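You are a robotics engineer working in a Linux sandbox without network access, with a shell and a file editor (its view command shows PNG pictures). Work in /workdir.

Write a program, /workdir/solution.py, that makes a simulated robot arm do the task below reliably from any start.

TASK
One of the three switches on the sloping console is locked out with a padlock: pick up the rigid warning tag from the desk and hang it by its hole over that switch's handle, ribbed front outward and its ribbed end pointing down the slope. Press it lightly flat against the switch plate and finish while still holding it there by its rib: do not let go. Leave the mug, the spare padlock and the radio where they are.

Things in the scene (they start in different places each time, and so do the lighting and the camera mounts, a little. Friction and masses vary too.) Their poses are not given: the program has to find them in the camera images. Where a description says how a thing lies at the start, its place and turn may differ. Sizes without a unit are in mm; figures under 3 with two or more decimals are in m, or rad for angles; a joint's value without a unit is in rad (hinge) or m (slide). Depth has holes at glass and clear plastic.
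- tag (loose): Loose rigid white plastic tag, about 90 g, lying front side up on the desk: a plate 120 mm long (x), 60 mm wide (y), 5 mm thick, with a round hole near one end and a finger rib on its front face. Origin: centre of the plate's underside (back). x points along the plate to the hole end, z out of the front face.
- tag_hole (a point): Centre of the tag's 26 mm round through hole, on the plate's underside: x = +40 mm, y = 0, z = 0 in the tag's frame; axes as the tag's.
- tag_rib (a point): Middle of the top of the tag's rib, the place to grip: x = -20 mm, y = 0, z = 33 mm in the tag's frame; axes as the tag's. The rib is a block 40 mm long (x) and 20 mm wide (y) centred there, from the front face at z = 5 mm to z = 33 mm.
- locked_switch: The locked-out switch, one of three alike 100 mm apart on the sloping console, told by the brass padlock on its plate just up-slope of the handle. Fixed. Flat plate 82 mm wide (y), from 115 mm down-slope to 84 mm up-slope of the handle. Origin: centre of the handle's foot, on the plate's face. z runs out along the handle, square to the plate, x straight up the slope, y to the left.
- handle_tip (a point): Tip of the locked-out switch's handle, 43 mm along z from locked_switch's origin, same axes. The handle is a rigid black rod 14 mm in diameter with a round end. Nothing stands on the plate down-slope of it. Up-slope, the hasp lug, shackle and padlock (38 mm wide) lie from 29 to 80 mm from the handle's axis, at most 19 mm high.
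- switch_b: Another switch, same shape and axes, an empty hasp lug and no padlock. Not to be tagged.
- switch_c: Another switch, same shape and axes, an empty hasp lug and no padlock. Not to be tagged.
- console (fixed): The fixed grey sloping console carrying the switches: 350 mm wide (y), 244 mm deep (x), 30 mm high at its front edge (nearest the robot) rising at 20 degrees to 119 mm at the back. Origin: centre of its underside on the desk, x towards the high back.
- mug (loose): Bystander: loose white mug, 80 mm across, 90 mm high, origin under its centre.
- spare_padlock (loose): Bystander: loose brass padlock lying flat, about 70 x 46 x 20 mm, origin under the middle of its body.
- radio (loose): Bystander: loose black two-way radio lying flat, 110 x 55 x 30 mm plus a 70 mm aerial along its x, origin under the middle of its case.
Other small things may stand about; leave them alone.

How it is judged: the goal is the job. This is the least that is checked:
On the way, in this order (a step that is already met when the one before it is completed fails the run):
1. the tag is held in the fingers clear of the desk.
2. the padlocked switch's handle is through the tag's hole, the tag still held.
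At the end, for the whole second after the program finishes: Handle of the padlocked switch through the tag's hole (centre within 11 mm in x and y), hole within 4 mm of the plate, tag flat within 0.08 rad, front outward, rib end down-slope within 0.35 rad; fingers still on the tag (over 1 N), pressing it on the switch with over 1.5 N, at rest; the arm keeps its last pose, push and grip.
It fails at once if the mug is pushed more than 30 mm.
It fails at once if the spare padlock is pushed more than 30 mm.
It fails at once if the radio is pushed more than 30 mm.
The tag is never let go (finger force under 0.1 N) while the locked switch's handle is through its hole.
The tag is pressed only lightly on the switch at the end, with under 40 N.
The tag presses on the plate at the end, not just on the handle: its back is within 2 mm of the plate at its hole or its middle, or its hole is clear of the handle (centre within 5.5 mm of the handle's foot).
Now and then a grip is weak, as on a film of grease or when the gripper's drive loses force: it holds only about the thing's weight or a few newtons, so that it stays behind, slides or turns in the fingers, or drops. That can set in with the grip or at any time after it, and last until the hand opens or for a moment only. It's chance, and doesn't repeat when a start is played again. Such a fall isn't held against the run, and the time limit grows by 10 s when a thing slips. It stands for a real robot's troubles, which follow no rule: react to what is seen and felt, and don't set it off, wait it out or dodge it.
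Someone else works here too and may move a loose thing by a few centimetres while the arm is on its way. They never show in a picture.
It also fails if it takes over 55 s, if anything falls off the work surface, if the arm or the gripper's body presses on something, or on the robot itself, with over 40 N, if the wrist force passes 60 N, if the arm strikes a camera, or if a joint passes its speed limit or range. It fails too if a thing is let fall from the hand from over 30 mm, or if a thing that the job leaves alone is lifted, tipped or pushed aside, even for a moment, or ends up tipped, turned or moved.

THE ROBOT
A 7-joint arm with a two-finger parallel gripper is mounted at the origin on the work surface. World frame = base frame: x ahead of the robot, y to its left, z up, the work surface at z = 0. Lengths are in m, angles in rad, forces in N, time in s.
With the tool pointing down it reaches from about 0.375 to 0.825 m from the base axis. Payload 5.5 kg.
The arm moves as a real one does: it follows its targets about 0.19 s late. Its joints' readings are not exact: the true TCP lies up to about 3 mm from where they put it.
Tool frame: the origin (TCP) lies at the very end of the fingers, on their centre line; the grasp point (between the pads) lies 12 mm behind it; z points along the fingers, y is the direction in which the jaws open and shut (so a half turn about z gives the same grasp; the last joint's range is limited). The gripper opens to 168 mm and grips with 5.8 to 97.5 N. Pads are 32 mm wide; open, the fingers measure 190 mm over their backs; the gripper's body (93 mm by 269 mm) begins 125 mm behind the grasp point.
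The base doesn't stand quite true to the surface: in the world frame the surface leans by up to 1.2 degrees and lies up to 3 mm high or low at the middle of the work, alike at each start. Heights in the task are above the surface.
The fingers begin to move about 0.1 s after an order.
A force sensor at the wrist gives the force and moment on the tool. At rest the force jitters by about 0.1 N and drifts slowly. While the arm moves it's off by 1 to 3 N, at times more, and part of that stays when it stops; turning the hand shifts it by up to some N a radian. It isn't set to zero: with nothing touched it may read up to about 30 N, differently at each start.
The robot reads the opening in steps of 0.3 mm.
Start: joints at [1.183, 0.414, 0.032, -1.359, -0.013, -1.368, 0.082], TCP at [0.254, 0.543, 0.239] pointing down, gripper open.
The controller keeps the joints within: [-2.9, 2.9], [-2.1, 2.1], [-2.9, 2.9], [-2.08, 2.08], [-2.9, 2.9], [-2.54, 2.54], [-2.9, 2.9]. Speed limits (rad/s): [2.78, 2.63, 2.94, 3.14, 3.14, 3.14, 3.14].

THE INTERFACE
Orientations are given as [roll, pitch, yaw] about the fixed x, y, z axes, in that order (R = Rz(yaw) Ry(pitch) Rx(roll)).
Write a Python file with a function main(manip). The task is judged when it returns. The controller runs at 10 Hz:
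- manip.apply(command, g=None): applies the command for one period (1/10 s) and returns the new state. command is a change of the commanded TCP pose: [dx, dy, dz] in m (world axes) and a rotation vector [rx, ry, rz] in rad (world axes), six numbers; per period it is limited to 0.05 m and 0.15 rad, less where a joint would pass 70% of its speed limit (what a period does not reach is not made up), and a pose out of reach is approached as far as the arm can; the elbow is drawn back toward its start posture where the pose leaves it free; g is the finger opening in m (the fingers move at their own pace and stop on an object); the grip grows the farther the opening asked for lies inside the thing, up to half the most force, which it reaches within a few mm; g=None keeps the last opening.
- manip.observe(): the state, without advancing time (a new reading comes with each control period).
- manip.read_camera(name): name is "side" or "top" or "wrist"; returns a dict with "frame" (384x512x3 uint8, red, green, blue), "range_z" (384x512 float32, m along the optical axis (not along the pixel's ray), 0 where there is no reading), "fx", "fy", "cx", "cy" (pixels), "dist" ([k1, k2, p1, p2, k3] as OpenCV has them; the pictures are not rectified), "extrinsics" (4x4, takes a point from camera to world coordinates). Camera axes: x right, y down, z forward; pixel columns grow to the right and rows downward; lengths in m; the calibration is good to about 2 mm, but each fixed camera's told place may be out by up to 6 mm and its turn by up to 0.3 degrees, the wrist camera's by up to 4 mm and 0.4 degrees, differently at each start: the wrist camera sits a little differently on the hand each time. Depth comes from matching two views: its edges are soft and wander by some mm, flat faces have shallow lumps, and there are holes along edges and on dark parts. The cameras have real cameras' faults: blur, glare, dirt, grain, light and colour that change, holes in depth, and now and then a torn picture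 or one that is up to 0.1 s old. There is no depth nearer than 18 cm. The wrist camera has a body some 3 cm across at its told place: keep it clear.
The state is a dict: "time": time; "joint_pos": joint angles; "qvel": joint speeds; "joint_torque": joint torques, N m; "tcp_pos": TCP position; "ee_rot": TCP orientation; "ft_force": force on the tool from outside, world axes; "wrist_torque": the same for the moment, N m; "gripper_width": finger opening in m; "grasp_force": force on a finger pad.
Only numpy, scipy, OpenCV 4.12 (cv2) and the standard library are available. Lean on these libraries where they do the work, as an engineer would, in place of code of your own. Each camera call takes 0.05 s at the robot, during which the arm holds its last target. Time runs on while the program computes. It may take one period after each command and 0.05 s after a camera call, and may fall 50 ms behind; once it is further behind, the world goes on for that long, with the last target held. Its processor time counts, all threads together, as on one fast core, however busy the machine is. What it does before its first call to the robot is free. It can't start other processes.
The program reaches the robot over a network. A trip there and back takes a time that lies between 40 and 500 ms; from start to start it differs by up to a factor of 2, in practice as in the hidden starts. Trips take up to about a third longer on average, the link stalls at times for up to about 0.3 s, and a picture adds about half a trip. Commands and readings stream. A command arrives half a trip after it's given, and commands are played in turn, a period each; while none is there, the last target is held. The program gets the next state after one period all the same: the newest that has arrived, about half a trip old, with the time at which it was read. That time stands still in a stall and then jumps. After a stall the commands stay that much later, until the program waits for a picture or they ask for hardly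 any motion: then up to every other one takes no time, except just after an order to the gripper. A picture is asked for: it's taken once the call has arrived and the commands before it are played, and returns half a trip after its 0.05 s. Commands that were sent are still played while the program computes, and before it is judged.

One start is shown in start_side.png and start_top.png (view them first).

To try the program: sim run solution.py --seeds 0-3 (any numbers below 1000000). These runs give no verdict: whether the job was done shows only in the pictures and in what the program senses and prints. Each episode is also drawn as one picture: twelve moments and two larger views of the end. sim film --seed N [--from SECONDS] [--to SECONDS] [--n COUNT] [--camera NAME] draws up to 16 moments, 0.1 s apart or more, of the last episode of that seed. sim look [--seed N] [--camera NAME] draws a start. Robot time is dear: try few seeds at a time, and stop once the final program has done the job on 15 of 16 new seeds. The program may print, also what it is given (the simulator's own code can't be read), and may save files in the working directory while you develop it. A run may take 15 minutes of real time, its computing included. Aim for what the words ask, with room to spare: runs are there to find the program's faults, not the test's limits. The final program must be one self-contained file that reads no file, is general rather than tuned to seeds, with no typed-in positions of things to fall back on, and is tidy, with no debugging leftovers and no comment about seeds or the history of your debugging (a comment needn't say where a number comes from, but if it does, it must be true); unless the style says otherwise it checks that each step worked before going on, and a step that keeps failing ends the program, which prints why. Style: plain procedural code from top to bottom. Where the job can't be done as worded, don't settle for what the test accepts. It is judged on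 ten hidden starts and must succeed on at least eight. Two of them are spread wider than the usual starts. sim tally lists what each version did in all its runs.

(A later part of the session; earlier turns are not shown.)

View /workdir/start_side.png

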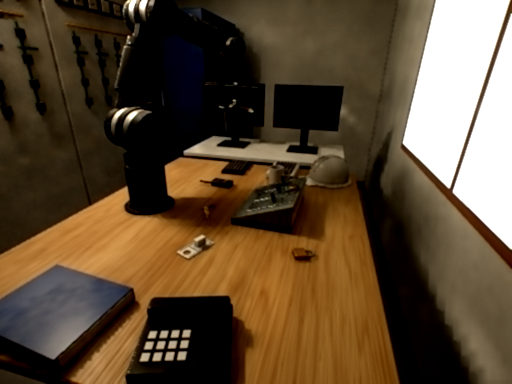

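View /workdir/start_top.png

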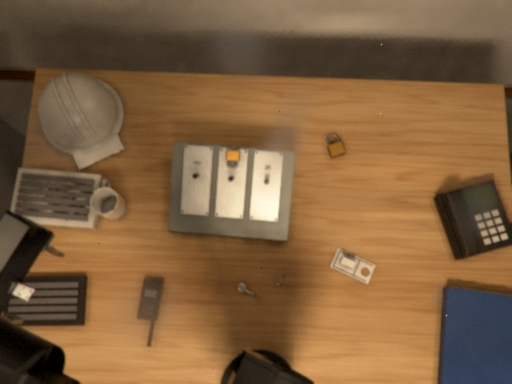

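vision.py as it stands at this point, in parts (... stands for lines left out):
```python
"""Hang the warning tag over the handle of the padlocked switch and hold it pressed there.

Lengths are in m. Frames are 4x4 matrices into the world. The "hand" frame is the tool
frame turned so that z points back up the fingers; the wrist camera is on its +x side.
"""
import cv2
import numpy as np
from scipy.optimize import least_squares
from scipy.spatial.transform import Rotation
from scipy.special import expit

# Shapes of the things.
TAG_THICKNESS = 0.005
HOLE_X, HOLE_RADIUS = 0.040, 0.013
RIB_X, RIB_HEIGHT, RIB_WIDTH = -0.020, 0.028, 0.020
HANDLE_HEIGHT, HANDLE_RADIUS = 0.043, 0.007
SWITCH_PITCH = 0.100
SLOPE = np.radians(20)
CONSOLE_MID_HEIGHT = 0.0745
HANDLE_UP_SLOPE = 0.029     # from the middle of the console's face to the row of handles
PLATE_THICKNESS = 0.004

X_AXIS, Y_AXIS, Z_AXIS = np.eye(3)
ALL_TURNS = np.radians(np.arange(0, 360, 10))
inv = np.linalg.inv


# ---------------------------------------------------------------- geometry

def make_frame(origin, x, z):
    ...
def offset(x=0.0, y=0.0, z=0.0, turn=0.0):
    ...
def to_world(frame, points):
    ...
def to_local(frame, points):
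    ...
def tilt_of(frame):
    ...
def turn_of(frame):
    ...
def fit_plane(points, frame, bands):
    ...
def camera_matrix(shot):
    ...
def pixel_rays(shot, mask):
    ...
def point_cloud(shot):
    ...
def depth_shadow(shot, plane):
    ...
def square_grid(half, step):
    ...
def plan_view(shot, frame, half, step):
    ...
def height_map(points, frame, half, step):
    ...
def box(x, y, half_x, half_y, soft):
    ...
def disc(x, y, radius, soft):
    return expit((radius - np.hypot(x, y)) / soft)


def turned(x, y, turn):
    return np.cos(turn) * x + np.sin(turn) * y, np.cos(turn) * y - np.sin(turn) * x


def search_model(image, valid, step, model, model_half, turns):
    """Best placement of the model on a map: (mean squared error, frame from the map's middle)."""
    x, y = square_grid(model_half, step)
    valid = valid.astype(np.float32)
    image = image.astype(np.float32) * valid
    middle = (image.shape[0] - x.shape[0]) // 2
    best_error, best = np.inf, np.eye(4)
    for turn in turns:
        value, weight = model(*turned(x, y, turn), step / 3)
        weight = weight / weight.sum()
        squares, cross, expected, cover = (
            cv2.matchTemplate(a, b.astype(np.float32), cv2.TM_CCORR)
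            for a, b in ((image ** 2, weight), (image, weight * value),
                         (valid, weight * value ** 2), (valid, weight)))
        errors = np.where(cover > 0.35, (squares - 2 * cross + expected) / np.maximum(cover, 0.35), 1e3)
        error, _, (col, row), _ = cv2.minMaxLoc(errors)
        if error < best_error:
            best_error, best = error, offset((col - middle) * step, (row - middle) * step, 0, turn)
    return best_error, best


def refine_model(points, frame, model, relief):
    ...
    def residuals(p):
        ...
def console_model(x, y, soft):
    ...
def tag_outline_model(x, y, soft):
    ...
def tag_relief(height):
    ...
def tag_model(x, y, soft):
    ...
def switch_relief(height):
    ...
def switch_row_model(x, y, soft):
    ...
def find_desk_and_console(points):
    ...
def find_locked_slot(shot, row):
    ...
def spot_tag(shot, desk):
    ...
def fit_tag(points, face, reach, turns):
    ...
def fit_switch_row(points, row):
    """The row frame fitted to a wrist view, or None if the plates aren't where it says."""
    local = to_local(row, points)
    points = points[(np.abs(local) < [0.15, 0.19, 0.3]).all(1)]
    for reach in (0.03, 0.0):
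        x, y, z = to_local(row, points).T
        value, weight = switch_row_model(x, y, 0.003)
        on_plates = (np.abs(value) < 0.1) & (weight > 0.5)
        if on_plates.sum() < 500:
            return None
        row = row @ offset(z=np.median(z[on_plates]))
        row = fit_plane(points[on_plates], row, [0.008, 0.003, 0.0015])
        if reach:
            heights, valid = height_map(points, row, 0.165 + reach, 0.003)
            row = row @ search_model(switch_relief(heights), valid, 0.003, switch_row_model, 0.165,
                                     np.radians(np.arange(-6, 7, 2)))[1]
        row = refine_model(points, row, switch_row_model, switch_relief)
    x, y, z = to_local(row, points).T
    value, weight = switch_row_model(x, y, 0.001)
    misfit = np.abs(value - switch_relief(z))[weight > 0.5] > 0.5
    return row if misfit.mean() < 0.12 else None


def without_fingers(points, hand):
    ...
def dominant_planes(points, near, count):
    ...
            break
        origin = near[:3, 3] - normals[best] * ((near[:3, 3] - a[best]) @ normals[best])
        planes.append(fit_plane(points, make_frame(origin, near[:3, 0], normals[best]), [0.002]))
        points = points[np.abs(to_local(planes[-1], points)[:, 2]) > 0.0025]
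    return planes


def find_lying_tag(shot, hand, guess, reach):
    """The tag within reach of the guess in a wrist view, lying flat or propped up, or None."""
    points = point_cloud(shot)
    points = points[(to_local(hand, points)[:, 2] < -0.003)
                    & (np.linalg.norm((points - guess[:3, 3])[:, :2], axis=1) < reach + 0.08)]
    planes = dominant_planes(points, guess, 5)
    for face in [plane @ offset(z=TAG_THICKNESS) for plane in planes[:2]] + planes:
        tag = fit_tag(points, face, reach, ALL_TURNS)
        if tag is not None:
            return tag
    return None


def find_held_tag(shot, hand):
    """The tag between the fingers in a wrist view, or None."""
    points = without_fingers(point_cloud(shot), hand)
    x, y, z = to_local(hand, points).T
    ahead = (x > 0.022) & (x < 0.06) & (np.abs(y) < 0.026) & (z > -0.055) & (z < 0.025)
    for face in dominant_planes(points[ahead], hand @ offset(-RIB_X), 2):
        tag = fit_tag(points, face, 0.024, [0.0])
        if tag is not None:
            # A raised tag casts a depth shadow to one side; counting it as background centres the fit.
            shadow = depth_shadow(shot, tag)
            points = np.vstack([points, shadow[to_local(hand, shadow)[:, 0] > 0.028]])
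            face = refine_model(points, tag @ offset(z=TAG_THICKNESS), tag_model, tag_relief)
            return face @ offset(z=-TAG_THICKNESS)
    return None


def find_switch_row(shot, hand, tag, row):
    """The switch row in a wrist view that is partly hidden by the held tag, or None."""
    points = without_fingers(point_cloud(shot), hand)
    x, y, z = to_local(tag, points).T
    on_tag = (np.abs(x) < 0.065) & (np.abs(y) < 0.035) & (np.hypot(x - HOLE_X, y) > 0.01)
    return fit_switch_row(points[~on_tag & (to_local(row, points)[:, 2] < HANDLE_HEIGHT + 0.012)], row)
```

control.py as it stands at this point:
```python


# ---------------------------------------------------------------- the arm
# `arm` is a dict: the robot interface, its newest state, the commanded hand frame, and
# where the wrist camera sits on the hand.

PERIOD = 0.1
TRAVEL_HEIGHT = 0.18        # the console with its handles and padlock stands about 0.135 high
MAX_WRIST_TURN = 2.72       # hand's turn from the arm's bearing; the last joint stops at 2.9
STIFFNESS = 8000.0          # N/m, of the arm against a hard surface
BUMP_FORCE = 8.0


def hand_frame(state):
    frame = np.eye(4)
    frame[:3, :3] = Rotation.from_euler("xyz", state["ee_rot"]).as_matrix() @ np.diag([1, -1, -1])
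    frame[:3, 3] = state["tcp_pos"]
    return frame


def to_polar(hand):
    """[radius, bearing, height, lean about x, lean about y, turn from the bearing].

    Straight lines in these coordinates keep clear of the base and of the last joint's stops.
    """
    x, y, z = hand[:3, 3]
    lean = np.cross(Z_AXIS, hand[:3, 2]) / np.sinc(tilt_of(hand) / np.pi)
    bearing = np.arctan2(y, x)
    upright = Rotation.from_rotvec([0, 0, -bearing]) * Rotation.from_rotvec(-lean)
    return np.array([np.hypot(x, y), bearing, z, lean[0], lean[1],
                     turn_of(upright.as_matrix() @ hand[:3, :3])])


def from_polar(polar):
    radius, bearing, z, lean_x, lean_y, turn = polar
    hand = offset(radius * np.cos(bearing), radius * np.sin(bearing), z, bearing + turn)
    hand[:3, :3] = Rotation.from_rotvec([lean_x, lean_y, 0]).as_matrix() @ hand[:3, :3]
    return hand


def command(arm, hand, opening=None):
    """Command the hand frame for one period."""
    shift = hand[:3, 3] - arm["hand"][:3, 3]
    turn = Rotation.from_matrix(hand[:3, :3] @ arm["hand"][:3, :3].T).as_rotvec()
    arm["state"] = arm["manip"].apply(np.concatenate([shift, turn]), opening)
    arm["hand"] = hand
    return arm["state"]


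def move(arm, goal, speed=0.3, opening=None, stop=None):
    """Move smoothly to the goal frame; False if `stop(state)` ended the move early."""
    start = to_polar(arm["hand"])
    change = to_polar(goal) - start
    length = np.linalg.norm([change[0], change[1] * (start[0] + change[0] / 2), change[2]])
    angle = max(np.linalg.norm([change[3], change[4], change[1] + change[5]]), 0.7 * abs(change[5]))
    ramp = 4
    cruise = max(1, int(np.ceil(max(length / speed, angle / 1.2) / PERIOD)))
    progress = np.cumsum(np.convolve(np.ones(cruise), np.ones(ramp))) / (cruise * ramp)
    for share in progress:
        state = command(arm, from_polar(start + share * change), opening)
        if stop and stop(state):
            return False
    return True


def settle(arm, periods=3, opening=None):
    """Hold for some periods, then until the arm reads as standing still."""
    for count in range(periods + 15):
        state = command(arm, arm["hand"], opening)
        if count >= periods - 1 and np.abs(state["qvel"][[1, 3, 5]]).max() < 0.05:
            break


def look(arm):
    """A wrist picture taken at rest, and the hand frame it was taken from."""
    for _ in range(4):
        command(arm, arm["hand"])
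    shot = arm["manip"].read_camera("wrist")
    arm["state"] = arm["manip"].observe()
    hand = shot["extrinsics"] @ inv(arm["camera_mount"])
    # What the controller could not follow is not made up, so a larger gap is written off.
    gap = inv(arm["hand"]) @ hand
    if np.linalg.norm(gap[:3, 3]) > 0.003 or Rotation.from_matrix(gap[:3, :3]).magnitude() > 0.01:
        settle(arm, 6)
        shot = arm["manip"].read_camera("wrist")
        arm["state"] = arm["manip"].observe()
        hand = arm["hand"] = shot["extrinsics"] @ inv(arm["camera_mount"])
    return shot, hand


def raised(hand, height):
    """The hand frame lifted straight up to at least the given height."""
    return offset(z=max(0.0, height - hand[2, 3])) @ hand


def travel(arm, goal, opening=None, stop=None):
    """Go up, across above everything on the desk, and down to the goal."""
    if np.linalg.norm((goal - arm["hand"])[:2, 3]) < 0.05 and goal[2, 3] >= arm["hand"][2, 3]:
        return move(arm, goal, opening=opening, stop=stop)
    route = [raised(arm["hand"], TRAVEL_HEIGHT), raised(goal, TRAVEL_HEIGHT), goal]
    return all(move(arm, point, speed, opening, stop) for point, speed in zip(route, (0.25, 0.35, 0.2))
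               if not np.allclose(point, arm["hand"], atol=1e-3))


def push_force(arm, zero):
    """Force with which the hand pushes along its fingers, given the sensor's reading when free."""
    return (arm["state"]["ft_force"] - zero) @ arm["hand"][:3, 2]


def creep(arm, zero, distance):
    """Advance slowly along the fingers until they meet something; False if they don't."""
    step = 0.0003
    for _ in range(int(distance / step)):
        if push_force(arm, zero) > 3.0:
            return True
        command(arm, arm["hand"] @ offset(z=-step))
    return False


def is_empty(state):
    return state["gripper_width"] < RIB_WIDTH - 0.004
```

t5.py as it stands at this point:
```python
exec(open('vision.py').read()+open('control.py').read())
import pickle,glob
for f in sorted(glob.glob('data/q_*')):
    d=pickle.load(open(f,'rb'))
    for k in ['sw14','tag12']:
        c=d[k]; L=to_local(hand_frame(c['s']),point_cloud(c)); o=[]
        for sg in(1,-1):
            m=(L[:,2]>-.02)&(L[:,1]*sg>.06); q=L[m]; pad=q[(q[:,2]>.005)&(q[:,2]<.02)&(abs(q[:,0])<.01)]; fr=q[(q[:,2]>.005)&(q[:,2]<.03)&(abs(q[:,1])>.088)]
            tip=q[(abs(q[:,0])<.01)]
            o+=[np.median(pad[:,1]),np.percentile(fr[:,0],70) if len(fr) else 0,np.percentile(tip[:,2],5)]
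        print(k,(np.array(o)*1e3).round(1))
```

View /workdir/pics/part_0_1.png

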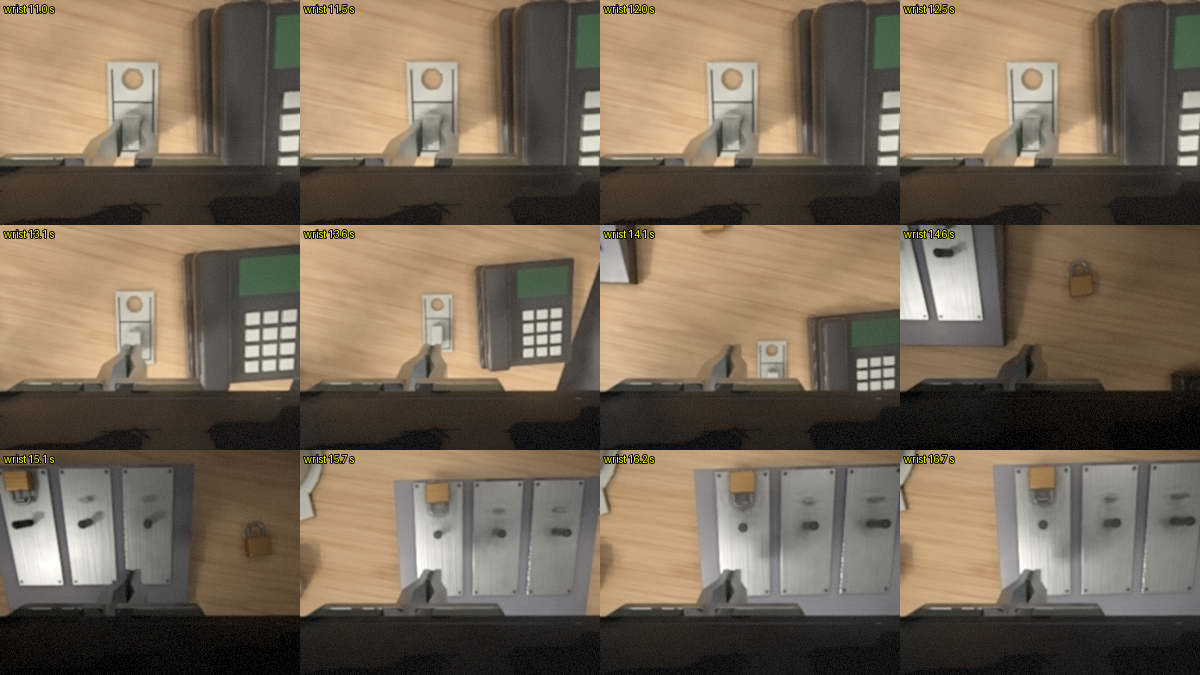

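```bash
cd /workdir; python3 - <<'E'
s=open('vision.py').read()
s=s.replace('''    planes = dominant_planes(points, guess, 5)
    for face in [plane @ offset(z=TAG_THICKNESS) for plane in planes[:2]] + planes:''','''    planes = dominant_planes(points, guess, 6)
    for face in [plane @ offset(z=TAG_THICKNESS) for plane in planes[:3]] + planes:''')
a=s.index("    for face in dominant_planes(points[ahead]"); b=s.index("def find_switch_row")
s=s[:a]+'''    for face in dominant_planes(points[ahead], hand @ offset(-RIB_X), 2):
        # What stands out of the face beyond the rib is a handle or the padlock.
        along, _, height = to_local(face, points).T
        seen = points[(along < 0.018) | (height < 0.003)]
        tag = fit_tag(seen, face, 0.024, [0.0])
        if tag is not None:
            # A raised tag casts a depth shadow to one side; counting it as background centres the fit.
            shadow = depth_shadow(shot, tag)
            seen = np.vstack([seen, shadow[to_local(hand, shadow)[:, 0] > 0.028]])
            face = refine_model(seen, tag @ offset(z=TAG_THICKNESS), tag_model, tag_relief)
            return face @ offset(z=-TAG_THICKNESS)
    return None


'''+s[b:]
s=s.replace('''the wrist camera is on its +x side.
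"""''','''the wrist camera is on its +x side.

The arm is too stiff to set a light push by position, so the push is set by the grip: for the
last millimetres the rib is held lightly and slides in the pads at a force of some 15 N.
"""''')
s=s.replace('''X_AXIS, Y_AXIS, Z_AXIS = np.eye(3)''','''# Motion.
PERIOD = 0.1
TRAVEL_HEIGHT = 0.18        # the console with its handles and padlock stands about 0.135 high
MAX_WRIST_TURN = 2.75       # the hand's turn from the arm's bearing; the last joint stops at 2.9
FINGERTIP_GAP = 0.008       # left between the fingertips and the tag's face, for the rib to slide
HOVER = HANDLE_HEIGHT + 0.012
PRESS_SLIDE = 0.0025

# Finger openings. The grip grows by about 37 N per mm asked for inside the rib.
WIDE_OPEN, LOOK_OPEN, NARROW_OPEN = 0.10, 0.068, 0.042
LIGHT_GRIP, FIRM_GRIP = RIB_WIDTH - 0.00021, 0.010

# Forces, N.
WEAK_GRIP_FORCE = 20.0
BUMP_FORCE = 7.0
MIN_PRESS, MAX_PRESS = 4.0, 32.0

X_AXIS, _, Z_AXIS = np.eye(3)''')
open('vision.py','w').write(s)

s=open('control.py').read()
a=s.index("PERIOD = 0.1"); b=s.index("def hand_frame"); s=s[:a]+s[b:]
a=s.index("def settle"); s=s[:a]+'''def hold(arm, periods, opening=None):
    """Stand still; returns the states read meanwhile."""
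    return [command(arm, arm["hand"], opening) for _ in range(periods)]


def look(arm):
    """A wrist picture taken at rest, and the hand frame it was taken from."""
    for periods in (4, 7):
        hold(arm, periods)
        shot = arm["manip"].read_camera("wrist")
        arm["state"] = arm["manip"].observe()
        hand = shot["extrinsics"] @ inv(arm["camera_mount"])
        gap = inv(arm["hand"]) @ hand
        if np.linalg.norm(gap[:3, 3]) < 0.0022 and Rotation.from_matrix(gap[:3, :3]).magnitude() < 0.012:
            return shot, hand
    # Motion that the controller could not follow is never made up: go on from where the hand is.
    arm["hand"] = hand
    return shot, hand


def raised(hand, height):
    """The hand frame lifted straight up to at least the given height."""
    return offset(z=max(0.0, height - hand[2, 3])) @ hand


def travel(arm, goal, opening=None, stop=None):
    """Go up, across above everything on the desk, and down to the goal."""
    route = [(raised(arm["hand"], TRAVEL_HEIGHT), 0.25), (raised(goal, TRAVEL_HEIGHT), 0.35), (goal, 0.15)]
    for point, speed in route:
        if not np.allclose(point, arm["hand"], atol=1e-3) and not move(arm, point, speed, opening, stop):
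            return False
    return True


def within_wrist_range(hand):
    polar = to_polar(hand)
    polar[5] = np.clip(polar[5], -MAX_WRIST_TURN, MAX_WRIST_TURN)
    return from_polar(polar)


def push_force(state, free_force):
    """Force with which the hand pushes along its fingers, given the sensor's reading when free."""
    return (state["ft_force"] - free_force) @ hand_frame(state)[:3, 2]


def is_empty(state):
    return state["gripper_width"] < RIB_WIDTH - 0.004


def is_slipping(state):
    """Whether a firm grip has lost the tag or its force."""
    return is_empty(state) or state["grasp_force"] < WEAK_GRIP_FORCE


# ---------------------------------------------------------------- the steps of the job

def survey(arm):
    """Desk, switch row, locked slot and rough tag frame from overhead; None if any isn't seen."""
    for _ in range(4):
        shot = arm["manip"].read_camera("top")
        points = point_cloud(shot)
        desk, row = find_desk_and_console(points[(points[:, 2] > -0.06) & (points[:, 2] < 0.2)])
        slot = None if row is None else find_locked_slot(shot, row)
        tag = spot_tag(shot, desk)
        if slot is not None and tag is not None:
            return desk, row, slot, tag
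    return None


def look_for_tag(arm, guess):
    """Look straight down on the guess from travel height; the tag's frame or None."""
    above = offset(*guess[:2, 3], TRAVEL_HEIGHT, turn_of(guess)) @ offset(RIB_X)
    polar = to_polar(within_wrist_range(above))
    polar[0] = np.clip(polar[0], 0.39, 0.8)
    travel(arm, from_polar(polar), WIDE_OPEN)
    return find_lying_tag(*look(arm), guess, 0.15)


def search_for_tag(arm, guess, desk, row):
    """Look where the tag should be, then where the overhead camera sees it, then on the console."""
    tag = look_for_tag(arm, guess)
    if tag is None:
        spotted = spot_tag(arm["manip"].read_camera("top"), desk)
        tag = None if spotted is None else look_for_tag(arm, spotted)
    if tag is None:
        tag = look_for_tag(arm, row @ offset(-0.08))
    return tag


def grip_rib(arm, tag, half_turn):
    """Take the rib in a light grip; returns the tag's frame as last seen and whether it is gripped."""
    grasp = offset(RIB_X, 0, TAG_THICKNESS + FINGERTIP_GAP, np.pi if half_turn else 0.0)
    just_above = grasp @ offset(z=RIB_HEIGHT + 0.008)
    move(arm, raised(within_wrist_range(tag @ just_above), TRAVEL_HEIGHT), opening=LOOK_OPEN)
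    for _ in range(3):
        move(arm, within_wrist_range(tag @ just_above), 0.2, LOOK_OPEN)
        seen = find_lying_tag(*look(arm), tag, 0.06)
        if seen is None:
            continue
        shift, tag = inv(tag) @ seen, seen
        if np.linalg.norm(shift[:3, 3]) < 0.006 and abs(turn_of(shift)) < 0.1:
            break
    else:
        return tag, False

    free_force = arm["state"]["ft_force"]
    if not move(arm, within_wrist_range(tag @ grasp), 0.04, NARROW_OPEN,
                lambda state: push_force(state, free_force) > BUMP_FORCE):
        return tag, False
    for _ in range(20):
        state = command(arm, arm["hand"], LIGHT_GRIP)
        if state["grasp_force"] > 2.0 and abs(state["gripper_width"] - RIB_WIDTH) < 0.002:
            return tag, True
    return tag, False


def release(arm):
    hold(arm, 4, NARROW_OPEN)
    move(arm, arm["hand"] @ offset(z=0.04), 0.15)


def put_down(arm, place):
    """Lower the hand from just above `place`, loosely enough for the tag to settle flat, and let go."""
    move(arm, place @ offset(z=0.012), 0.06)
    move(arm, place, 0.015, LIGHT_GRIP)
    release(arm)


def turn_tag_round(arm, tag):
    """Turn a tag that points at the base, where the wrist can't face it; returns its new frame."""
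    turn = to_polar(tag)[5]
    place = tag @ offset(turn=np.sign(turn) * (MAX_WRIST_TURN - 0.2) - turn)
    hand = place @ inv(tag) @ arm["hand"]
    move(arm, arm["hand"] @ offset(z=0.025), 0.1, FIRM_GRIP)
    move(arm, hand @ offset(z=0.025))
    put_down(arm, hand)
    return place


def fingertip_gap(hand, tag):
    return to_local(tag, hand[:3, 3])[2] - TAG_THICKNESS


def sits_well(hand, tag):
    """Whether the tag is still square and deep enough in the fingers to be hung."""
    return (tilt_of(inv(hand) @ tag) < 0.2 and fingertip_gap(hand, tag) < 0.016
            and abs(to_local(tag, hand[:3, 3])[0] - RIB_X) < 0.012)


def lift_tag(arm):
    """Lift the tag clear with a firm grip, and check that it came along."""
    move(arm, arm["hand"] @ offset(z=HOVER), 0.12, FIRM_GRIP)
    for _ in range(2):
        shot, hand = look(arm)
        if is_slipping(arm["state"]):
            return False
        tag = find_held_tag(shot, hand)
        if tag is not None:
            return sits_well(hand, tag)
    return False


def view_switch(arm, switch, slot):
    """Hand, held tag and locked switch from one wrist picture, and the picture; None if not seen."""
    for _ in range(2):
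        shot, hand = look(arm)
        if is_empty(arm["state"]):
            return None
        tag = find_held_tag(shot, hand)
        row = None if tag is None else find_switch_row(shot, hand, tag, switch @ offset(y=-slot * SWITCH_PITCH))
        if row is not None:
            return hand, tag, row @ offset(y=slot * SWITCH_PITCH), shot
    return None


def hole_on_switch(tag, switch):
    return to_local(switch, to_world(tag, np.array([HOLE_X, 0, 0])))


def seated_hand(hand, tag, switch):
    """The hand frame, square to the plate, at which the hole is on the handle and the tag is flat."""
    held = inv(hand) @ tag
    hole = to_world(held, np.array([HOLE_X, 0, 0]))
    return switch @ offset(-hole[0], -hole[1], TAG_THICKNESS + fingertip_gap(hand, tag))


def overhang(hand, tag):
    """How much lower than the part under the fingers a tag that has turned in them reaches."""
    pitch = (inv(hand) @ tag)[2, 0]
    return max(-pitch * (0.06 - RIB_X), pitch * (0.06 + RIB_X))


def line_up(arm, switch, slot):
    """Bring the hole just over the handle's tip; returns (hand, tag, switch) as seen there, or None."""
    for _ in range(4):
        view = view_switch(arm, switch, slot)
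        if view is None or is_slipping(arm["state"]):
            return None
        hand, tag, switch, shot = view
        if not sits_well(hand, tag):
            return None
        if find_locked_slot(shot, switch @ offset(y=-slot * SWITCH_PITCH)) not in (slot, None):
            raise RuntimeError("the two cameras disagree on which switch is padlocked")
        goal = seated_hand(hand, tag, switch) @ offset(z=HOVER + overhang(hand, tag))
        error = inv(goal) @ hand
        if np.hypot(*error[:2, 3]) < 0.0025 and tilt_of(error) < 0.02:
            return hand, tag, switch
        move(arm, goal, 0.05)
    raise RuntimeError("the hole could not be lined up with the handle")


def thread(arm, hand, tag, switch, free_force):
    """Lower the hole over the handle, then loosen the grip and slide the tag home on the plate."""
    seat = seated_hand(hand, tag, switch)
    slide = np.clip(fingertip_gap(hand, tag) - 0.003, 0.0, PRESS_SLIDE)
    return (move(arm, seat @ offset(z=0.005 + overhang(hand, tag)), 0.035, None,
                 lambda state: is_empty(state) or push_force(state, free_force) > BUMP_FORCE)
            and move(arm, seat @ offset(z=-slide), 0.004, LIGHT_GRIP,
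                     lambda state: push_force(state, free_force) > MAX_PRESS))


def creep(arm, step, distance, done):
    """Move along the hand's z by `step` a period until `done(state)`, then take back the lag."""
    for _ in range(int(distance / abs(step))):
        if done(command(arm, arm["hand"] @ offset(z=step))):
            command(arm, arm["hand"] @ offset(z=-3 * step))
            return


def keep_pressed(arm, switch, slot, free_force):
    """Check that the tag is home and pressed steadily, and mend the push if it isn't."""
    for attempt in range(5):
        view = view_switch(arm, switch, slot)
        if view is None:
            return False
        hand, tag, switch, _ = view
        hole, lie = hole_on_switch(tag, switch), inv(switch) @ tag
        if np.hypot(*hole[:2]) > 0.008 or hole[2] > 0.02 or abs(turn_of(lie)) > 0.2:
            return False
        states = hold(arm, 9)
        if is_empty(states[-1]):
            return False
        forces = [push_force(state, free_force) for state in states]
        flat = hole[2] < 0.0015 and tilt_of(lie) < 0.04
        room = fingertip_gap(hand, tag) - 0.0025
        if flat and MIN_PRESS < min(forces) and max(forces) < MAX_PRESS and states[-1]["grasp_force"] > 1.5:
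            print(f"tag held on the locked switch: hole {1000 * np.hypot(*hole[:2]):.1f} mm off the "
                  f"handle, tilt {tilt_of(lie):.3f} rad, push {forces[-1]:.1f} N")
            return True
        if forces[-1] >= MAX_PRESS:
            creep(arm, 0.00006, 0.003, lambda state: push_force(state, free_force) < 0.8 * MAX_PRESS)
        elif not flat:
            move(arm, arm["hand"] @ offset(z=-max(hole[2], 0.0) - np.clip(room, 0.0, 0.0015)), 0.003)
        elif attempt == 0 and room > 0.0005:
            move(arm, arm["hand"] @ offset(z=-min(room, 0.0012)), 0.002)
        else:
            # The pads don't carry the push: slide down the rib and press with the fingertips.
            if room > 0.0005:
                move(arm, arm["hand"] @ offset(z=-room), 0.004)
            command(arm, arm["hand"], FIRM_GRIP)
            creep(arm, -0.000035, 0.006, lambda state: push_force(state, free_force) > MIN_PRESS + 1)
    raise RuntimeError("the tag is on the handle, but a steady light push could not be set")


def hang_tag(arm, switch, slot):
    """Carry the held tag to the switch and hang it; False if it slipped and must be gripped anew."""
    if not travel(arm, switch @ offset(RIB_X - HOLE_X, 0, HOVER + 0.025), None, is_slipping):
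        return False
    for _ in range(3):
        view = line_up(arm, switch, slot)
        if view is None:
            return False
        switch = view[2]
        free_force, hover = arm["state"]["ft_force"], arm["hand"]
        thread(arm, *view, free_force)
        if keep_pressed(arm, switch, slot, free_force):
            return True
        print("the tag did not go home; lifting it off again")
        move(arm, hover @ offset(z=0.01), 0.06, FIRM_GRIP)
    raise RuntimeError("the tag would not go over the handle")


def give_back(arm, place):
    """Return a badly held tag to the desk; returns where to look for it, even if it falls on the way."""
    over = place @ offset(z=HOVER)
    if not is_empty(arm["state"]):
        if np.linalg.norm(arm["hand"][:3, 3] - over[:3, 3]) < 0.02 or travel(arm, over, None, is_empty):
            put_down(arm, place)
            return place @ offset(-RIB_X)
    return hand_frame(arm["state"]) @ offset(-RIB_X)


def do_job(arm):
    scene = survey(arm)
    if scene is None:
        raise RuntimeError("the overhead camera does not show the console, its padlock and the tag")
    desk, row, slot, guess = scene
    switch = row @ offset(y=slot * SWITCH_PITCH)
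    place = None

    for _ in range(5):
        tag = search_for_tag(arm, guess, desk, row)
        if tag is None:
            raise RuntimeError("the tag is not to be seen lying front side up")
        half_turn = abs(to_polar(tag)[5]) > MAX_WRIST_TURN
        guess, gripped = grip_rib(arm, tag, half_turn)
        if not gripped:
            print("the rib was not gripped; looking again")
            release(arm)
            continue
        if half_turn:
            guess = turn_tag_round(arm, guess)
            continue
        if place is None:
            place = arm["hand"]
        if lift_tag(arm) and hang_tag(arm, switch, slot):
            return
        print("the tag slipped; gripping it anew")
        guess = give_back(arm, place)
    raise RuntimeError("the tag could not be kept in the fingers")


def main(manip):
    state = manip.observe()
    hand = hand_frame(state)
    arm = {"manip": manip, "state": state, "hand": hand,
           "camera_mount": inv(hand) @ manip.read_camera("wrist")["extrinsics"]}
    try:
        do_job(arm)
    except RuntimeError as reason:
        print("giving up:", reason)
'''
open('solution.py','w').write(open('vision.py').read()+s)
E
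cat > wrap.py <<'E'

import pickle,time as _t
_main=main
class _M:
    def __init__(s,m): s.m=m; s.log=[]; s.shots=[]; s.t=0
    def observe(s): r=s.m.observe(); s.t=r['time']; return r
    def apply(s,c,g=None): r=s.m.apply(c,g); s.t=r['time']; s.log.append((c,g,r)); return r
    def read_camera(s,n): r=s.m.read_camera(n); s.shots.append((n,s.t,r)); return r
def _d6(T): return np.r_[T[:3,3]*1000,np.degrees(Rotation.from_matrix(T[:3,:3]).as_rotvec())].round(1).tolist()
def main(manip):
    M=_M(manip); G=globals()
    def w(name,fmt):
        f=G[name]
        def g(*a):
            r=f(*a); print('%.1f'%M.t,name,None if r is None else fmt(r,a)); return r
        G[name]=g
    w('find_lying_tag',lambda r,a:_d6(r)); w('lift_tag',lambda r,a:r); w('thread',lambda r,a:r);w('grip_rib',lambda r,a:(r[1],a[0]['state']['joint_pos'][6].round(2)))
    w('view_switch',lambda r,a:('inhand',_d6(inv(r[0])@r[1]),'hole',_d6(inv(r[2])@r[1]@offset(HOLE_X)),'q34',a[0]['state']['joint_pos'][2:4].round(2).tolist(),'grip %.1f'%a[0]['state']['grasp_force']))
    fz=[]; kp=G['keep_pressed']
    def kp2(*a): fz.append(a[3]); return kp(*a)
    G['keep_pressed']=kp2
    try:
        _main(M)
        for i in range(15): M.apply(np.zeros(6))
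        if fz: print('push',' '.join('%.0f'%push_force(r,fz[-1]) for c,g,r in M.log[-50:]),'grip %.1f'%M.log[-1][2]['grasp_force'])
    finally:
        pickle.dump((M.log,M.shots),open('/workdir/data/r_%d.pkl'%int(_t.time()*1000),'wb'))
E
cat solution.py wrap.py > dev.py; sim run dev.py --seeds 0-3
```

```text
seed 0: ran (26.72 s, 0.92 s of it while the program computed)
  peaks (forces smoothed over 0.04 s; joint_speed as a share of its limit): {'wrist_N': 20.14, 'joint_speed': 0.66}
  printed:
    5.5 find_lying_tag [594.2, -250.3, 1.8, 1.2, -0.8, -102.2]
    7.8 find_lying_tag [594.2, -250.4, 1.3, 1.2, -0.8, -102.6]
    9.8 grip_rib (True, np.float64(1.45))
    11.4 lift_tag True
    16.3 view_switch ('inhand', [19.8, 1.7, -12.2, 0.2, 0.1, -0.1], 'hole', [9.0, -8.2, 63.4, 0.1, 0.7, -4.7], 'q34', [-0.68, -2.07], 'grip 48.7')
    17.7 view_switch ('inhand', [19.7, 1.5, -12.3, 0.2, 0.1, 0.1], 'hole', [-0.5, 0.1, 55.1, 0.3, 0.1, 0.0], 'q34', [-0.82, -2.07], 'grip 48.7')
    22.0 thread True
    22.7 view_switch ('inhand', [19.8, 0.9, -10.1, 0.0, 0.2, 0.3], 'hole', [0.9, -0.7, 0.1, -0.0, 0.2, 0.4], 'q34', [-0.73, -2.07], 'grip 8.9')
    tag held on the locked switch: hole 1.1 mm off the handle, tilt 0.003 rad, push 19.5 N
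    push 0 0 0 1 0 0 0 0 -0 0 0 0 0 0 0 1 0 13 18 19 19 19 19 19 19 21 19 20 20 20 20 19 20 19 19 20 19 19 19 20 20 19 19 19 20 20 20 20 19 19 grip 8.9
seed 1: ran (27.17 s, 1.0 s of it while the program computed)
  peaks (forces smoothed over 0.04 s; joint_speed as a share of its limit): {'wrist_N': 29.05, 'joint_speed': 0.31}
  printed:
    6.0 find_lying_tag [441.3, -461.6, -1.4, 0.2, -0.7, 14.2]
    8.2 find_lying_tag [441.5, -462.0, -2.0, 0.1, -0.8, 13.7]
    10.1 grip_rib (True, np.float64(-1.03))
    11.5 lift_tag True
    15.8 view_switch ('inhand', [19.8, 4.5, -13.7, -0.0, 0.1, 0.8], 'hole', [-5.2, 13.1, 64.9, 0.1, -0.3, -0.2], 'q34', [-0.03, -2.01], 'grip 48.6')
    17.2 view_switch ('inhand', [19.8, 4.7, -13.8, -0.1, 0.1, -0.3], 'hole', [1.4, -3.1, 55.7, -0.2, 0.1, -0.8], 'q34', [-0.08, -1.97], 'grip 48.6')
    18.4 view_switch ('inhand', [19.7, 4.7, -13.7, -0.0, 0.2, 0.2], 'hole', [0.2, 0.3, 55.6, -0.0, 0.1, 0.1], 'q34', [-0.11, -1.97], 'grip 48.6')
    22.6 thread True
    23.2 view_switch ('inhand', [19.7, 4.0, -12.2, 0.0, 0.2, 1.1], 'hole', [1.2, 0.1, 0.2, -0.0, 0.1, 1.2], 'q34', [-0.18, -1.95], 'grip 7.8')
    tag held on the locked switch: hole 1.2 mm off the handle, tilt 0.001 rad, push 17.9 N
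    push -0 -0 -0 0 -0 -0 -0 -0 -0 -0 -0 0 0 0 -0 -0 -0 9 16 16 17 17 17 17 17 18 18 18 18 18 18 17 18 19 18 19 18 18 19 18 18 18 19 18 17 19 19 18 18 18 grip 7.8
seed 2: ran (23.15 s, 0.88 s of it while the program computed)
  peaks (forces smoothed over 0.04 s; joint_speed as a share of its limit): {'wrist_N': 20.23, 'joint_speed': 0.37}; upsets: ['tag was moved 19 mm at 3.6 s']
  printed:
    4.2 find_lying_tag [553.2, -266.6, -2.6, -0.3, -0.6, -34.7]
    6.3 find_lying_tag [553.7, -266.5, -2.6, 0.3, -0.7, -34.5]
    8.1 grip_rib (True, np.float64(0.17))
    9.5 lift_tag True
    13.0 view_switch ('inhand', [19.8, 1.5, -12.7, -0.1, -0.1, -0.5], 'hole', [6.5, 6.5, 70.4, 0.6, -0.5, -0.9], 'q34', [-0.35, -2.07], 'grip 48.7')
    14.4 view_switch ('inhand', [19.9, 1.3, -12.7, -0.0, -0.1, -0.4], 'hole', [1.1, 0.1, 55.8, -0.0, -0.2, -0.5], 'q34', [-0.41, -2.07], 'grip 48.7')
    18.5 thread True
    19.2 view_switch ('inhand', [19.8, 0.7, -10.9, -0.1, 0.3, -0.1], 'hole', [0.5, -0.8, 0.1, -0.1, 0.2, -0.2], 'q34', [-0.43, -2.07], 'grip 8.4')
    tag held on the locked switch: hole 0.9 mm off the handle, tilt 0.004 rad, push 19.1 N
    push -0 -0 0 -0 -0 0 -0 -0 -0 -0 -0 -0 0 -0 -0 0 0 13 18 18 19 18 18 18 18 19 19 19 19 19 19 19 19 19 19 19 19 19 19 19 19 19 19 19 19 19 19 19 19 19 grip 8.4
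seed 3: ran (40.58 s, 1.18 s of it while the program computed)
  peaks (forces smoothed over 0.04 s; joint_speed as a share of its limit): {'wrist_N': 16.25, 'joint_speed': 0.45}; upsets: ['tag was moved 25 mm at 3.5 s']
  printed:
    5.6 find_lying_tag [549.4, -359.1, -0.2, -0.2, -0.6, 47.9]
    7.9 find_lying_tag [551.1, -359.0, -0.2, -0.3, -0.6, 48.4]
    9.7 grip_rib (True, np.float64(-1.39))
    11.1 lift_tag True
    14.6 view_switch ('inhand', [19.6, 2.3, -13.6, 0.2, 0.1, -0.2], 'hole', [-3.4, -2.7, 63.3, -0.3, -0.4, -1.8], 'q34', [-0.2, -2.05], 'grip 37.2')
    15.8 view_switch ('inhand', [19.8, 2.2, -13.6, 0.3, 0.0, 0.3], 'hole', [1.1, 0.2, 55.6, 0.3, -0.2, 0.3], 'q34', [-0.19, -2.04], 'grip 37.2')
    19.9 thread True
    20.5 view_switch ('inhand', [19.3, 1.7, -11.7, 0.1, 0.1, 0.5], 'hole', [-35.8, -0.4, 0.2, 0.0, 0.1, -0.1], 'q34', [-0.18, -2.04], 'grip 7.8')
    the tag did not go home; lifting it off again
    22.8 view_switch ('inhand', [18.9, 2.4, -11.7, 0.1, 0.1, -0.2], 'hole', [-0.5, 0.5, 66.9, 0.2, 0.1, -0.2], 'q34', [-0.23, -2.03], 'grip 48.7')
    27.3 thread True
    27.9 view_switch ('inhand', [19.1, 1.6, -9.9, 0.2, 0.2, 0.6], 'hole', [-35.3, 0.1, 0.1, 0.1, 0.1, 0.2], 'q34', [-0.19, -2.04], 'grip 7.9')
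    the tag did not go home; lifting it off again
    30.4 view_switch ('inhand', [18.8, 2.5, -9.9, 0.1, 0.2, -0.4], 'hole', [-0.8, 0.3, 78.6, 0.1, 0.1, -0.4], 'q34', [-0.25, -2.02], 'grip 48.7')
    35.0 thread True
    35.6 view_switch ('inhand', [18.9, 1.7, -8.7, 0.1, 0.1, 0.4], 'hole', [-35.5, 0.0, 0.2, -0.0, 0.1, -0.6], 'q34', [-0.2, -2.03], 'grip 7.8')
    the tag did not go home; lifting it off again
    giving up: the tag would not go over the handle
    push -0 0 0 0 -0 -0 0 -0 -0 16 16 15 16 16 16 16 17 17 17 -0 0 -0 0 1 0 0 1 -0 -0 -0 0 0 0 0 0 1 0 -0 0 -0 -0 0 0 0 0 0 0 0 0 0 grip 48.8
seed 0 drawn, picture: /workdir/pics/film_13_0.png
seed 1 drawn, picture: /workdir/pics/film_13_1.png
seed 2 drawn, picture: /workdir/pics/film_13_2.png
seed 3 drawn, picture: /workdir/pics/film_13_3.png
4 run
```

```bash
cd /workdir; cat > dbg.py <<'E'
from solution import *
import pickle,glob,sys
np.set_printoptions(precision=3,suppress=True,linewidth=200)
def load(i):
    log,shots=pickle.load(open(sorted(glob.glob('data/r_*'))[i],'rb')); return log,shots
def mount(log,shots): return inv(hand_frame(log[0][2]))@shots[0][2]['extrinsics']
def pic(c,T,lo=-.01,hi=.06):
    z=c['range_z']; v,u=np.mgrid[:384,:512]
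    P=to_world(c['extrinsics'],np.stack([(u-c['cx'])/c['fx']*z,(v-c['cy'])/c['fy']*z,z],-1))
    h=cv2.applyColorMap(np.clip((to_local(T,P)[...,2]-lo)/(hi-lo)*255,0,255).astype('u1'),cv2.COLORMAP_TURBO);h[z==0]=0
    return np.vstack([c['frame'][:300,:,::-1],h[:300]])
def d6(T): return None if T is None else np.r_[T[:3,3]*1000,np.degrees(Rotation.from_matrix(T[:3,:3]).as_rotvec())].round(1)
E
python3 -c "
from dbg import *
log,shots=load(-1); m=mount(log,shots); print([(n,round(t,1)) for n,t,c in shots])
cv2.imwrite('m.png',np.hstack([pic(c,c['extrinsics']@inv(m),-.03,.04) for n,t,c in shots[6:9]]))
log,shots=load(-3); f0=log[0][2]['ft_force']
print([(round(s['time'],1),round(np.linalg.norm(s['ft_force']-f0))) for c,g,s in log if np.linalg.norm(s['ft_force']-f0)>7][:20])
"
```

View /workdir/m.png

```text
[('wrist', 0.0), ('top', 0.0), ('wrist', 4.5), ('wrist', 5.4), ('wrist', 7.6), ('wrist', 10.9), ('wrist', 14.3), ('wrist', 15.6), ('wrist', 20.3), ('wrist', 22.6), ('wrist', 27.7), ('wrist', 30.1), ('wrist', 35.4)]
[(9.8, 15), (9.9, 16), (10.0, 16), (10.1, 15), (21.6, 12), (21.7, 17), (21.8, 18), (21.9, 17), (22.0, 18), (22.1, 18), (22.2, 18), (22.3, 18), (22.4, 19), (22.9, 18), (23.0, 18), (23.1, 18), (23.2, 18), (23.3, 18), (23.4, 18), (23.5, 18)]
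```

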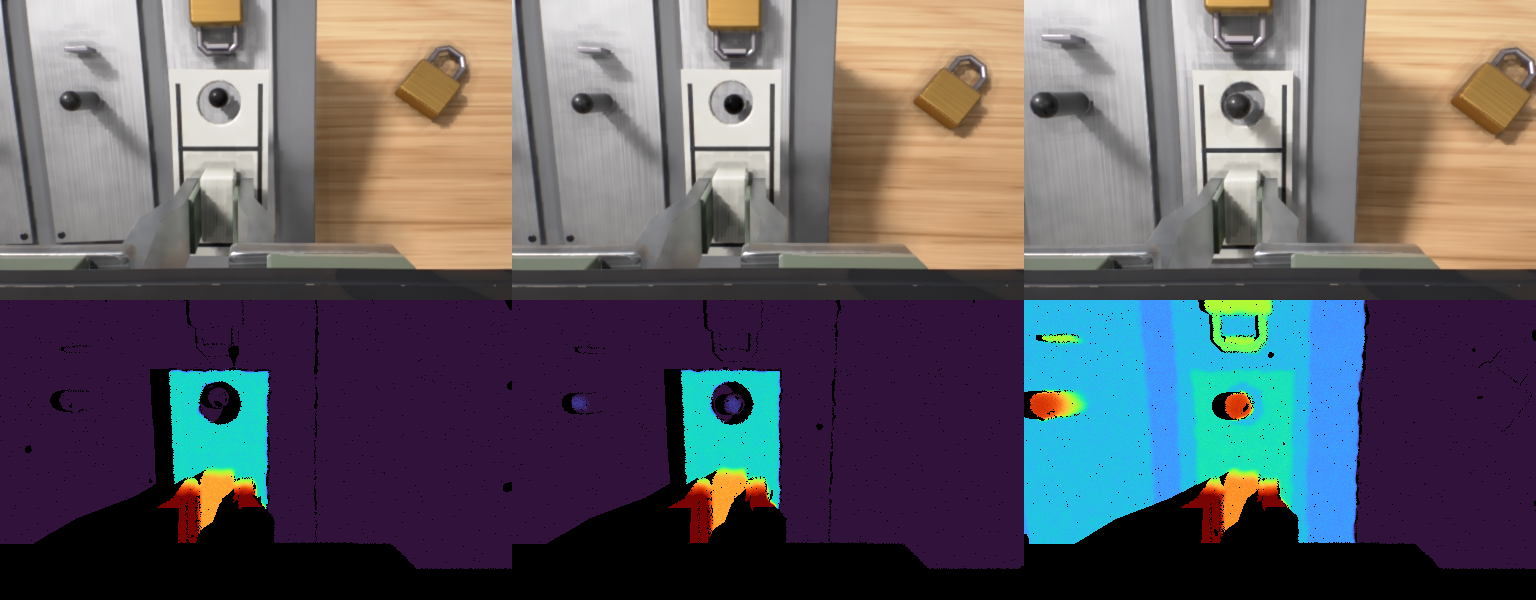

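```bash
cd /workdir; python3 - <<'E'
s=open('solution.py').read()
s=s.replace("def search_model(image, valid, step, model, model_half, turns):","def search_model(image, valid, step, model, model_half, turns, min_cover=0.35):")
s=s.replace("np.where(cover > 0.35, (squares - 2 * cross + expected) / np.maximum(cover, 0.35), 1e3)","np.where(cover > min_cover, (squares - 2 * cross + expected) / np.maximum(cover, 0.01), 1e3)")
s=s.replace("np.radians(np.arange(-6, 7, 2)))[1]","np.radians(np.arange(-8, 9, 2)), min_cover=0.1)[1]")
s=s.replace("    return row if misfit.mean() < 0.12 else None","""    on_handles = z[value > 1.5]
    handles_fit = len(on_handles) < 10 or np.median(on_handles) > HANDLE_HEIGHT / 2
    return row if handles_fit and len(misfit) > 500 and misfit.mean() < 0.12 else None""")
s=s.replace("""    move(arm, arm["hand"] @ offset(z=HOVER), 0.12, FIRM_GRIP)
""","""    move(arm, arm["hand"] @ offset(z=0.004))
    move(arm, arm["hand"] @ offset(z=HOVER), 0.12, FIRM_GRIP)
""")
open('solution.py','w').write(s)
E
python3 -c "
from dbg import *
log,shots=load(-1); m=mount(log,shots)
desk,row=find_desk_and_console(point_cloud(shots[1][2]))
for n,t,c in shots[6:]:
    h=c['extrinsics']@inv(m); T=find_held_tag(c,h); R=find_switch_row(c,h,T,row); print(d6(inv(row)@R),find_locked_slot(c,R))
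p=None
for c,g,s in log:
    k=(g,round(s['grasp_force']))
    if k!=p: print(round(s['time'],1),k,s['gripper_width'],end='; ')
    p=k
"; cat solution.py wrap.py > dev.py; sim run dev.py --seeds 3-8
```

```text
[0.4 5.9 4.7 0.5 0.4 1.6] -1
[0.3 5.7 4.7 0.5 0.4 1.7] -1
[0.6 5.7 4.8 0.5 0.3 1.7] None
[0.1 5.5 4.7 0.5 0.4 1.6] -1
[0.8 5.7 4.8 0.5 0.4 1.7] None
[0.3 5.7 4.7 0.5 0.4 1.7] -1
[0.6 5.5 4.8 0.6 0.3 1.7] None
0.6 (0.1, 0) 0.167832; 4.2 (None, 0) 0.0999; 5.8 (0.068, 0) 0.0999; 7.3 (None, 0) 0.067932; 8.0 (0.042, 0) 0.067932; 9.3 (0.019790000000000002, 0) 0.041958; 9.7 (0.019790000000000002, 7) 0.01998; 9.8 (0.01, 8) 0.01998; 10.0 (0.01, 49) 0.01998; 10.2 (0.01, 37) 0.01998; 10.6 (None, 37) 0.01998; 17.8 (0.019790000000000002, 37) 0.01998; 18.0 (0.019790000000000002, 8) 0.01998; 20.0 (None, 8) 0.01998; 20.8 (0.01, 8) 0.01998; 21.0 (0.01, 49) 0.01998; 22.3 (None, 49) 0.01998; 25.1 (0.019790000000000002, 49) 0.01998; 25.3 (0.019790000000000002, 8) 0.01998; 27.4 (None, 8) 0.01998; 28.1 (0.01, 8) 0.01998; 28.3 (0.01, 49) 0.01998; 29.8 (None, 49) 0.01998; 33.0 (0.019790000000000002, 49) 0.01998; 33.2 (0.019790000000000002, 8) 0.01998; 35.1 (None, 8) 0.01998; 35.9 (0.01, 8) 0.01998; 36.1 (0.01, 49) 0.01998; 36.2 (0.01, 28) 0.01998; 36.3 (0.01, 6) 0.01998; 36.4 (0.01, 49) 0.01998; 37.8 (None, 49) 0.01998; seed 3: ran (25.22 s, 0.99 s of it while the program computed)
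  peaks (forces smoothed over 0.04 s; joint_speed as a share of its limit): {'wrist_N': 17.15, 'joint_speed': 0.45}; upsets: ['tag was moved 25 mm at 3.7 s']
  printed:
    5.8 find_lying_tag [549.4, -358.9, -0.1, -0.3, -0.8, 48.1]
    8.0 find_lying_tag [551.0, -358.7, -0.1, -0.2, -0.6, 48.4]
    9.9 grip_rib (True, np.float64(-1.39))
    11.7 lift_tag True
    15.2 view_switch ('inhand', [19.5, 2.3, -13.5, 0.0, 0.1, -0.4], 'hole', [-3.2, -2.9, 63.3, -0.4, -0.4, -2.0], 'q34', [-0.2, -2.05], 'grip 48.7')
    16.4 view_switch ('inhand', [19.6, 2.3, -13.6, 0.1, 0.1, 0.2], 'hole', [1.3, 0.5, 55.7, 0.0, -0.0, 0.2], 'q34', [-0.19, -2.04], 'grip 48.7')
    20.7 thread True
    21.3 view_switch ('inhand', [19.3, 1.6, -11.6, 0.0, 0.2, 0.5], 'hole', [-0.3, -0.4, 0.1, -0.0, 0.1, 0.4], 'q34', [-0.18, -2.04], 'grip 8.0')
    tag held on the locked switch: hole 0.5 mm off the handle, tilt 0.002 rad, push 13.9 N
    push -0 -0 0 -0 -0 -0 -0 0 0 -0 -0 0 0 -0 0 -0 10 16 16 15 16 16 16 16 16 17 16 16 14 12 16 14 14 14 14 13 14 14 13 13 13 13 13 12 12 12 12 12 12 12 grip 7.8
seed 4: ran (28.37 s, 0.99 s of it while the program computed)
  peaks (forces smoothed over 0.04 s; joint_speed as a share of its limit): {'wrist_N': 50.24, 'joint_speed': 0.25}
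  printed:
    4.8 find_lying_tag [596.6, -304.8, -5.1, 0.9, -0.8, -75.1]
    7.0 find_lying_tag [597.4, -305.2, -4.7, 0.8, -0.7, -75.6]
    8.9 grip_rib (True, np.float64(0.9))
    10.8 lift_tag True
    14.6 view_switch ('inhand', [19.7, 2.4, -11.6, 0.0, 0.0, 0.2], 'hole', [-13.0, -1.0, 73.2, 0.2, -0.2, -0.4], 'q34', [-0.02, -2.03], 'grip 48.8')
    16.2 view_switch ('inhand', [19.8, 2.4, -11.6, 0.1, 0.1, 0.3], 'hole', [0.1, 0.8, 55.6, 0.0, 0.1, 0.4], 'q34', [-0.1, -1.98], 'grip 48.7')
    20.5 thread True
    21.2 view_switch ('inhand', [19.5, 1.6, -10.4, -0.0, 0.2, 0.4], 'hole', [0.6, -0.8, 0.3, -0.0, 0.1, 0.3], 'q34', [-0.25, -1.94], 'grip 24.2')
    24.4 view_switch ('inhand', [19.7, 1.7, -10.4, -0.1, 0.4, 0.2], 'hole', [1.5, -0.9, 0.2, -0.1, 0.3, 0.0], 'q34', [-0.29, -1.92], 'grip 20.8')
    tag held on the locked switch: hole 1.8 mm off the handle, tilt 0.005 rad, push 27.9 N
    push 48 49 49 49 49 49 50 50 50 50 47 45 43 41 39 37 34 32 30 28 25 23 21 22 26 26 27 27 27 27 28 27 28 28 28 28 28 28 28 29 29 29 29 29 29 29 29 29 30 29 grip 21.1
seed 5: ran (27.09 s, 0.72 s of it while the program computed)
  peaks (forces smoothed over 0.04 s; joint_speed as a share of its limit): {'wrist_N': 16.54, 'joint_speed': 0.57}
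  printed:
    6.2 find_lying_tag [448.2, -397.8, -3.9, -0.7, -0.9, 70.5]
    8.4 find_lying_tag [448.6, -397.5, -4.3, -0.6, -0.8, 70.5]
    10.4 grip_rib (True, np.float64(-1.95))
    12.3 lift_tag True
    16.7 view_switch ('inhand', [19.5, 1.3, -13.6, 0.0, -0.0, -0.4], 'hole', [-5.9, -1.2, 67.0, 0.6, -0.3, -0.4], 'q34', [-0.19, -2.01], 'grip 48.7')
    18.2 view_switch ('inhand', [19.7, 1.4, -13.6, 0.0, 0.1, -0.4], 'hole', [0.2, 0.2, 55.8, 0.0, -0.1, -0.3], 'q34', [-0.21, -1.98], 'grip 48.7')
    22.3 thread True
    23.1 view_switch ('inhand', [19.4, 0.3, -11.9, -0.1, 0.3, 0.0], 'hole', [1.0, -0.7, 0.2, -0.1, 0.2, -0.1], 'q34', [-0.29, -1.97], 'grip 7.9')
    tag held on the locked switch: hole 1.2 mm off the handle, tilt 0.003 rad, push 16.8 N
    push 0 0 -0 -0 0 -0 0 0 1 0 0 0 0 0 0 0 0 0 4 16 15 16 16 15 15 16 17 17 16 16 16 17 17 17 17 17 17 17 17 17 17 17 17 17 17 17 17 17 17 17 grip 7.9
seed 6: ran (26.61 s, 0.78 s of it while the program computed)
  peaks (forces smoothed over 0.04 s; joint_speed as a share of its limit): {'wrist_N': 16.91, 'joint_speed': 0.69}
  printed:
    5.6 find_lying_tag [549.0, -327.9, 1.4, 0.8, -0.8, -47.4]
    7.8 find_lying_tag [549.4, -328.1, 1.3, 0.6, -0.7, -47.2]
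    9.8 grip_rib (True, np.float64(0.32))
    11.7 lift_tag True
    16.3 view_switch ('inhand', [19.9, 1.4, -12.6, 0.1, 0.2, 0.4], 'hole', [3.2, -19.0, 54.2, -0.1, 1.0, -3.1], 'q34', [-0.71, -2.07], 'grip 48.8')
    17.8 view_switch ('inhand', [20.0, 1.2, -12.6, 0.2, -0.0, 0.1], 'hole', [-0.3, -0.8, 55.1, 0.2, 0.0, 0.0], 'q34', [-0.78, -2.07], 'grip 48.7')
    21.9 thread True
    22.6 view_switch ('inhand', [20.0, 0.4, -10.2, 0.1, 0.4, 0.3], 'hole', [-0.1, -0.8, 0.1, 0.0, 0.3, 0.4], 'q34', [-0.7, -2.07], 'grip 7.8')
    tag held on the locked switch: hole 0.8 mm off the handle, tilt 0.005 rad, push 18.4 N
    push -0 0 0 0 0 0 1 1 1 0 0 0 -0 0 0 0 0 1 16 17 16 17 16 17 17 17 18 18 18 18 18 18 18 18 18 18 18 18 18 18 18 18 18 18 18 18 18 18 18 18 grip 7.8
seed 7: ran (24.16 s, 0.69 s of it while the program computed)
  peaks (forces smoothed over 0.04 s; joint_speed as a share of its limit): {'wrist_N': 17.13, 'joint_speed': 0.7}
  printed:
    3.9 find_lying_tag [453.0, -187.0, -3.2, 0.2, -0.7, -35.8]
    6.0 find_lying_tag [453.9, -186.9, -3.0, 0.4, -0.6, -36.0]
    7.8 grip_rib (True, np.float64(0.17))
    9.6 lift_tag True
    13.5 view_switch ('inhand', [20.0, 3.1, -13.8, -0.1, 0.0, 0.7], 'hole', [2.3, -47.4, 56.4, -0.4, 4.4, -7.3], 'q34', [-0.97, -2.07], 'grip 48.7')
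    15.4 view_switch ('inhand', [20.0, 3.0, -13.7, -0.1, 0.2, 0.5], 'hole', [0.8, -0.3, 55.1, 0.0, 0.1, 0.8], 'q34', [-1.27, -2.07], 'grip 48.7')
    19.6 thread True
    20.2 view_switch ('inhand', [20.4, 2.4, -11.3, 0.2, 0.1, 0.7], 'hole', [0.1, -1.0, 0.3, 0.1, 0.1, 0.4], 'q34', [-1.14, -2.07], 'grip 8.2')
    tag held on the locked switch: hole 1.0 mm off the handle, tilt 0.003 rad, push 17.6 N
    push -1 -0 -0 -0 -0 0 0 -0 -0 0 -0 -0 0 -0 0 -0 16 16 16 16 16 16 16 16 16 17 17 18 18 18 18 18 18 18 18 18 18 18 18 18 18 18 18 18 18 18 18 18 18 18 grip 8.2
seed 8: ran (26.91 s, 0.72 s of it while the program computed)
  peaks (forces smoothed over 0.04 s; joint_speed as a share of its limit): {'wrist_N': 17.43, 'joint_speed': 0.7}; upsets: ['tag was moved 16 mm at 3.9 s']
  printed:
    5.4 find_lying_tag [568.2, -220.9, 0.8, 0.6, -0.5, -93.6]
    7.5 find_lying_tag [569.3, -221.1, 0.4, 0.7, -0.4, -94.7]
    9.5 grip_rib (True, np.float64(1.33))
    11.4 lift_tag True
    16.3 view_switch ('inhand', [19.8, 3.1, -12.4, -0.1, 0.2, 0.2], 'hole', [11.1, -35.1, 57.7, -0.7, 2.2, -12.7], 'q34', [-0.98, -2.07], 'grip 28.7')
    18.0 view_switch ('inhand', [19.9, 3.1, -12.5, -0.1, 0.1, -0.2], 'hole', [1.5, -0.2, 55.1, -0.1, 0.1, -0.1], 'q34', [-1.22, -2.07], 'grip 28.7')
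    22.2 thread True
    22.9 view_switch ('inhand', [20.0, 2.4, -10.3, -0.0, 0.2, 0.3], 'hole', [0.4, -1.2, 0.2, -0.1, 0.1, 0.1], 'q34', [-1.09, -2.07], 'grip 8.8')
    tag held on the locked switch: hole 1.2 mm off the handle, tilt 0.003 rad, push 18.3 N
    push 0 0 1 0 0 0 0 0 0 1 0 0 0 0 0 0 0 16 17 17 17 17 17 17 17 19 18 18 19 18 18 18 18 18 18 18 18 18 18 18 18 18 19 18 18 18 18 19 18 18 grip 8.8
seed 3 drawn, picture: /workdir/pics/film_19_3.png
seed 4 drawn, picture: /workdir/pics/film_19_4.png
seed 5 drawn, picture: /workdir/pics/film_19_5.png
seed 6 drawn, picture: /workdir/pics/film_19_6.png
seed 7 drawn, picture: /workdir/pics/film_19_7.png
seed 8 drawn, picture: /workdir/pics/film_19_8.png
6 run
```

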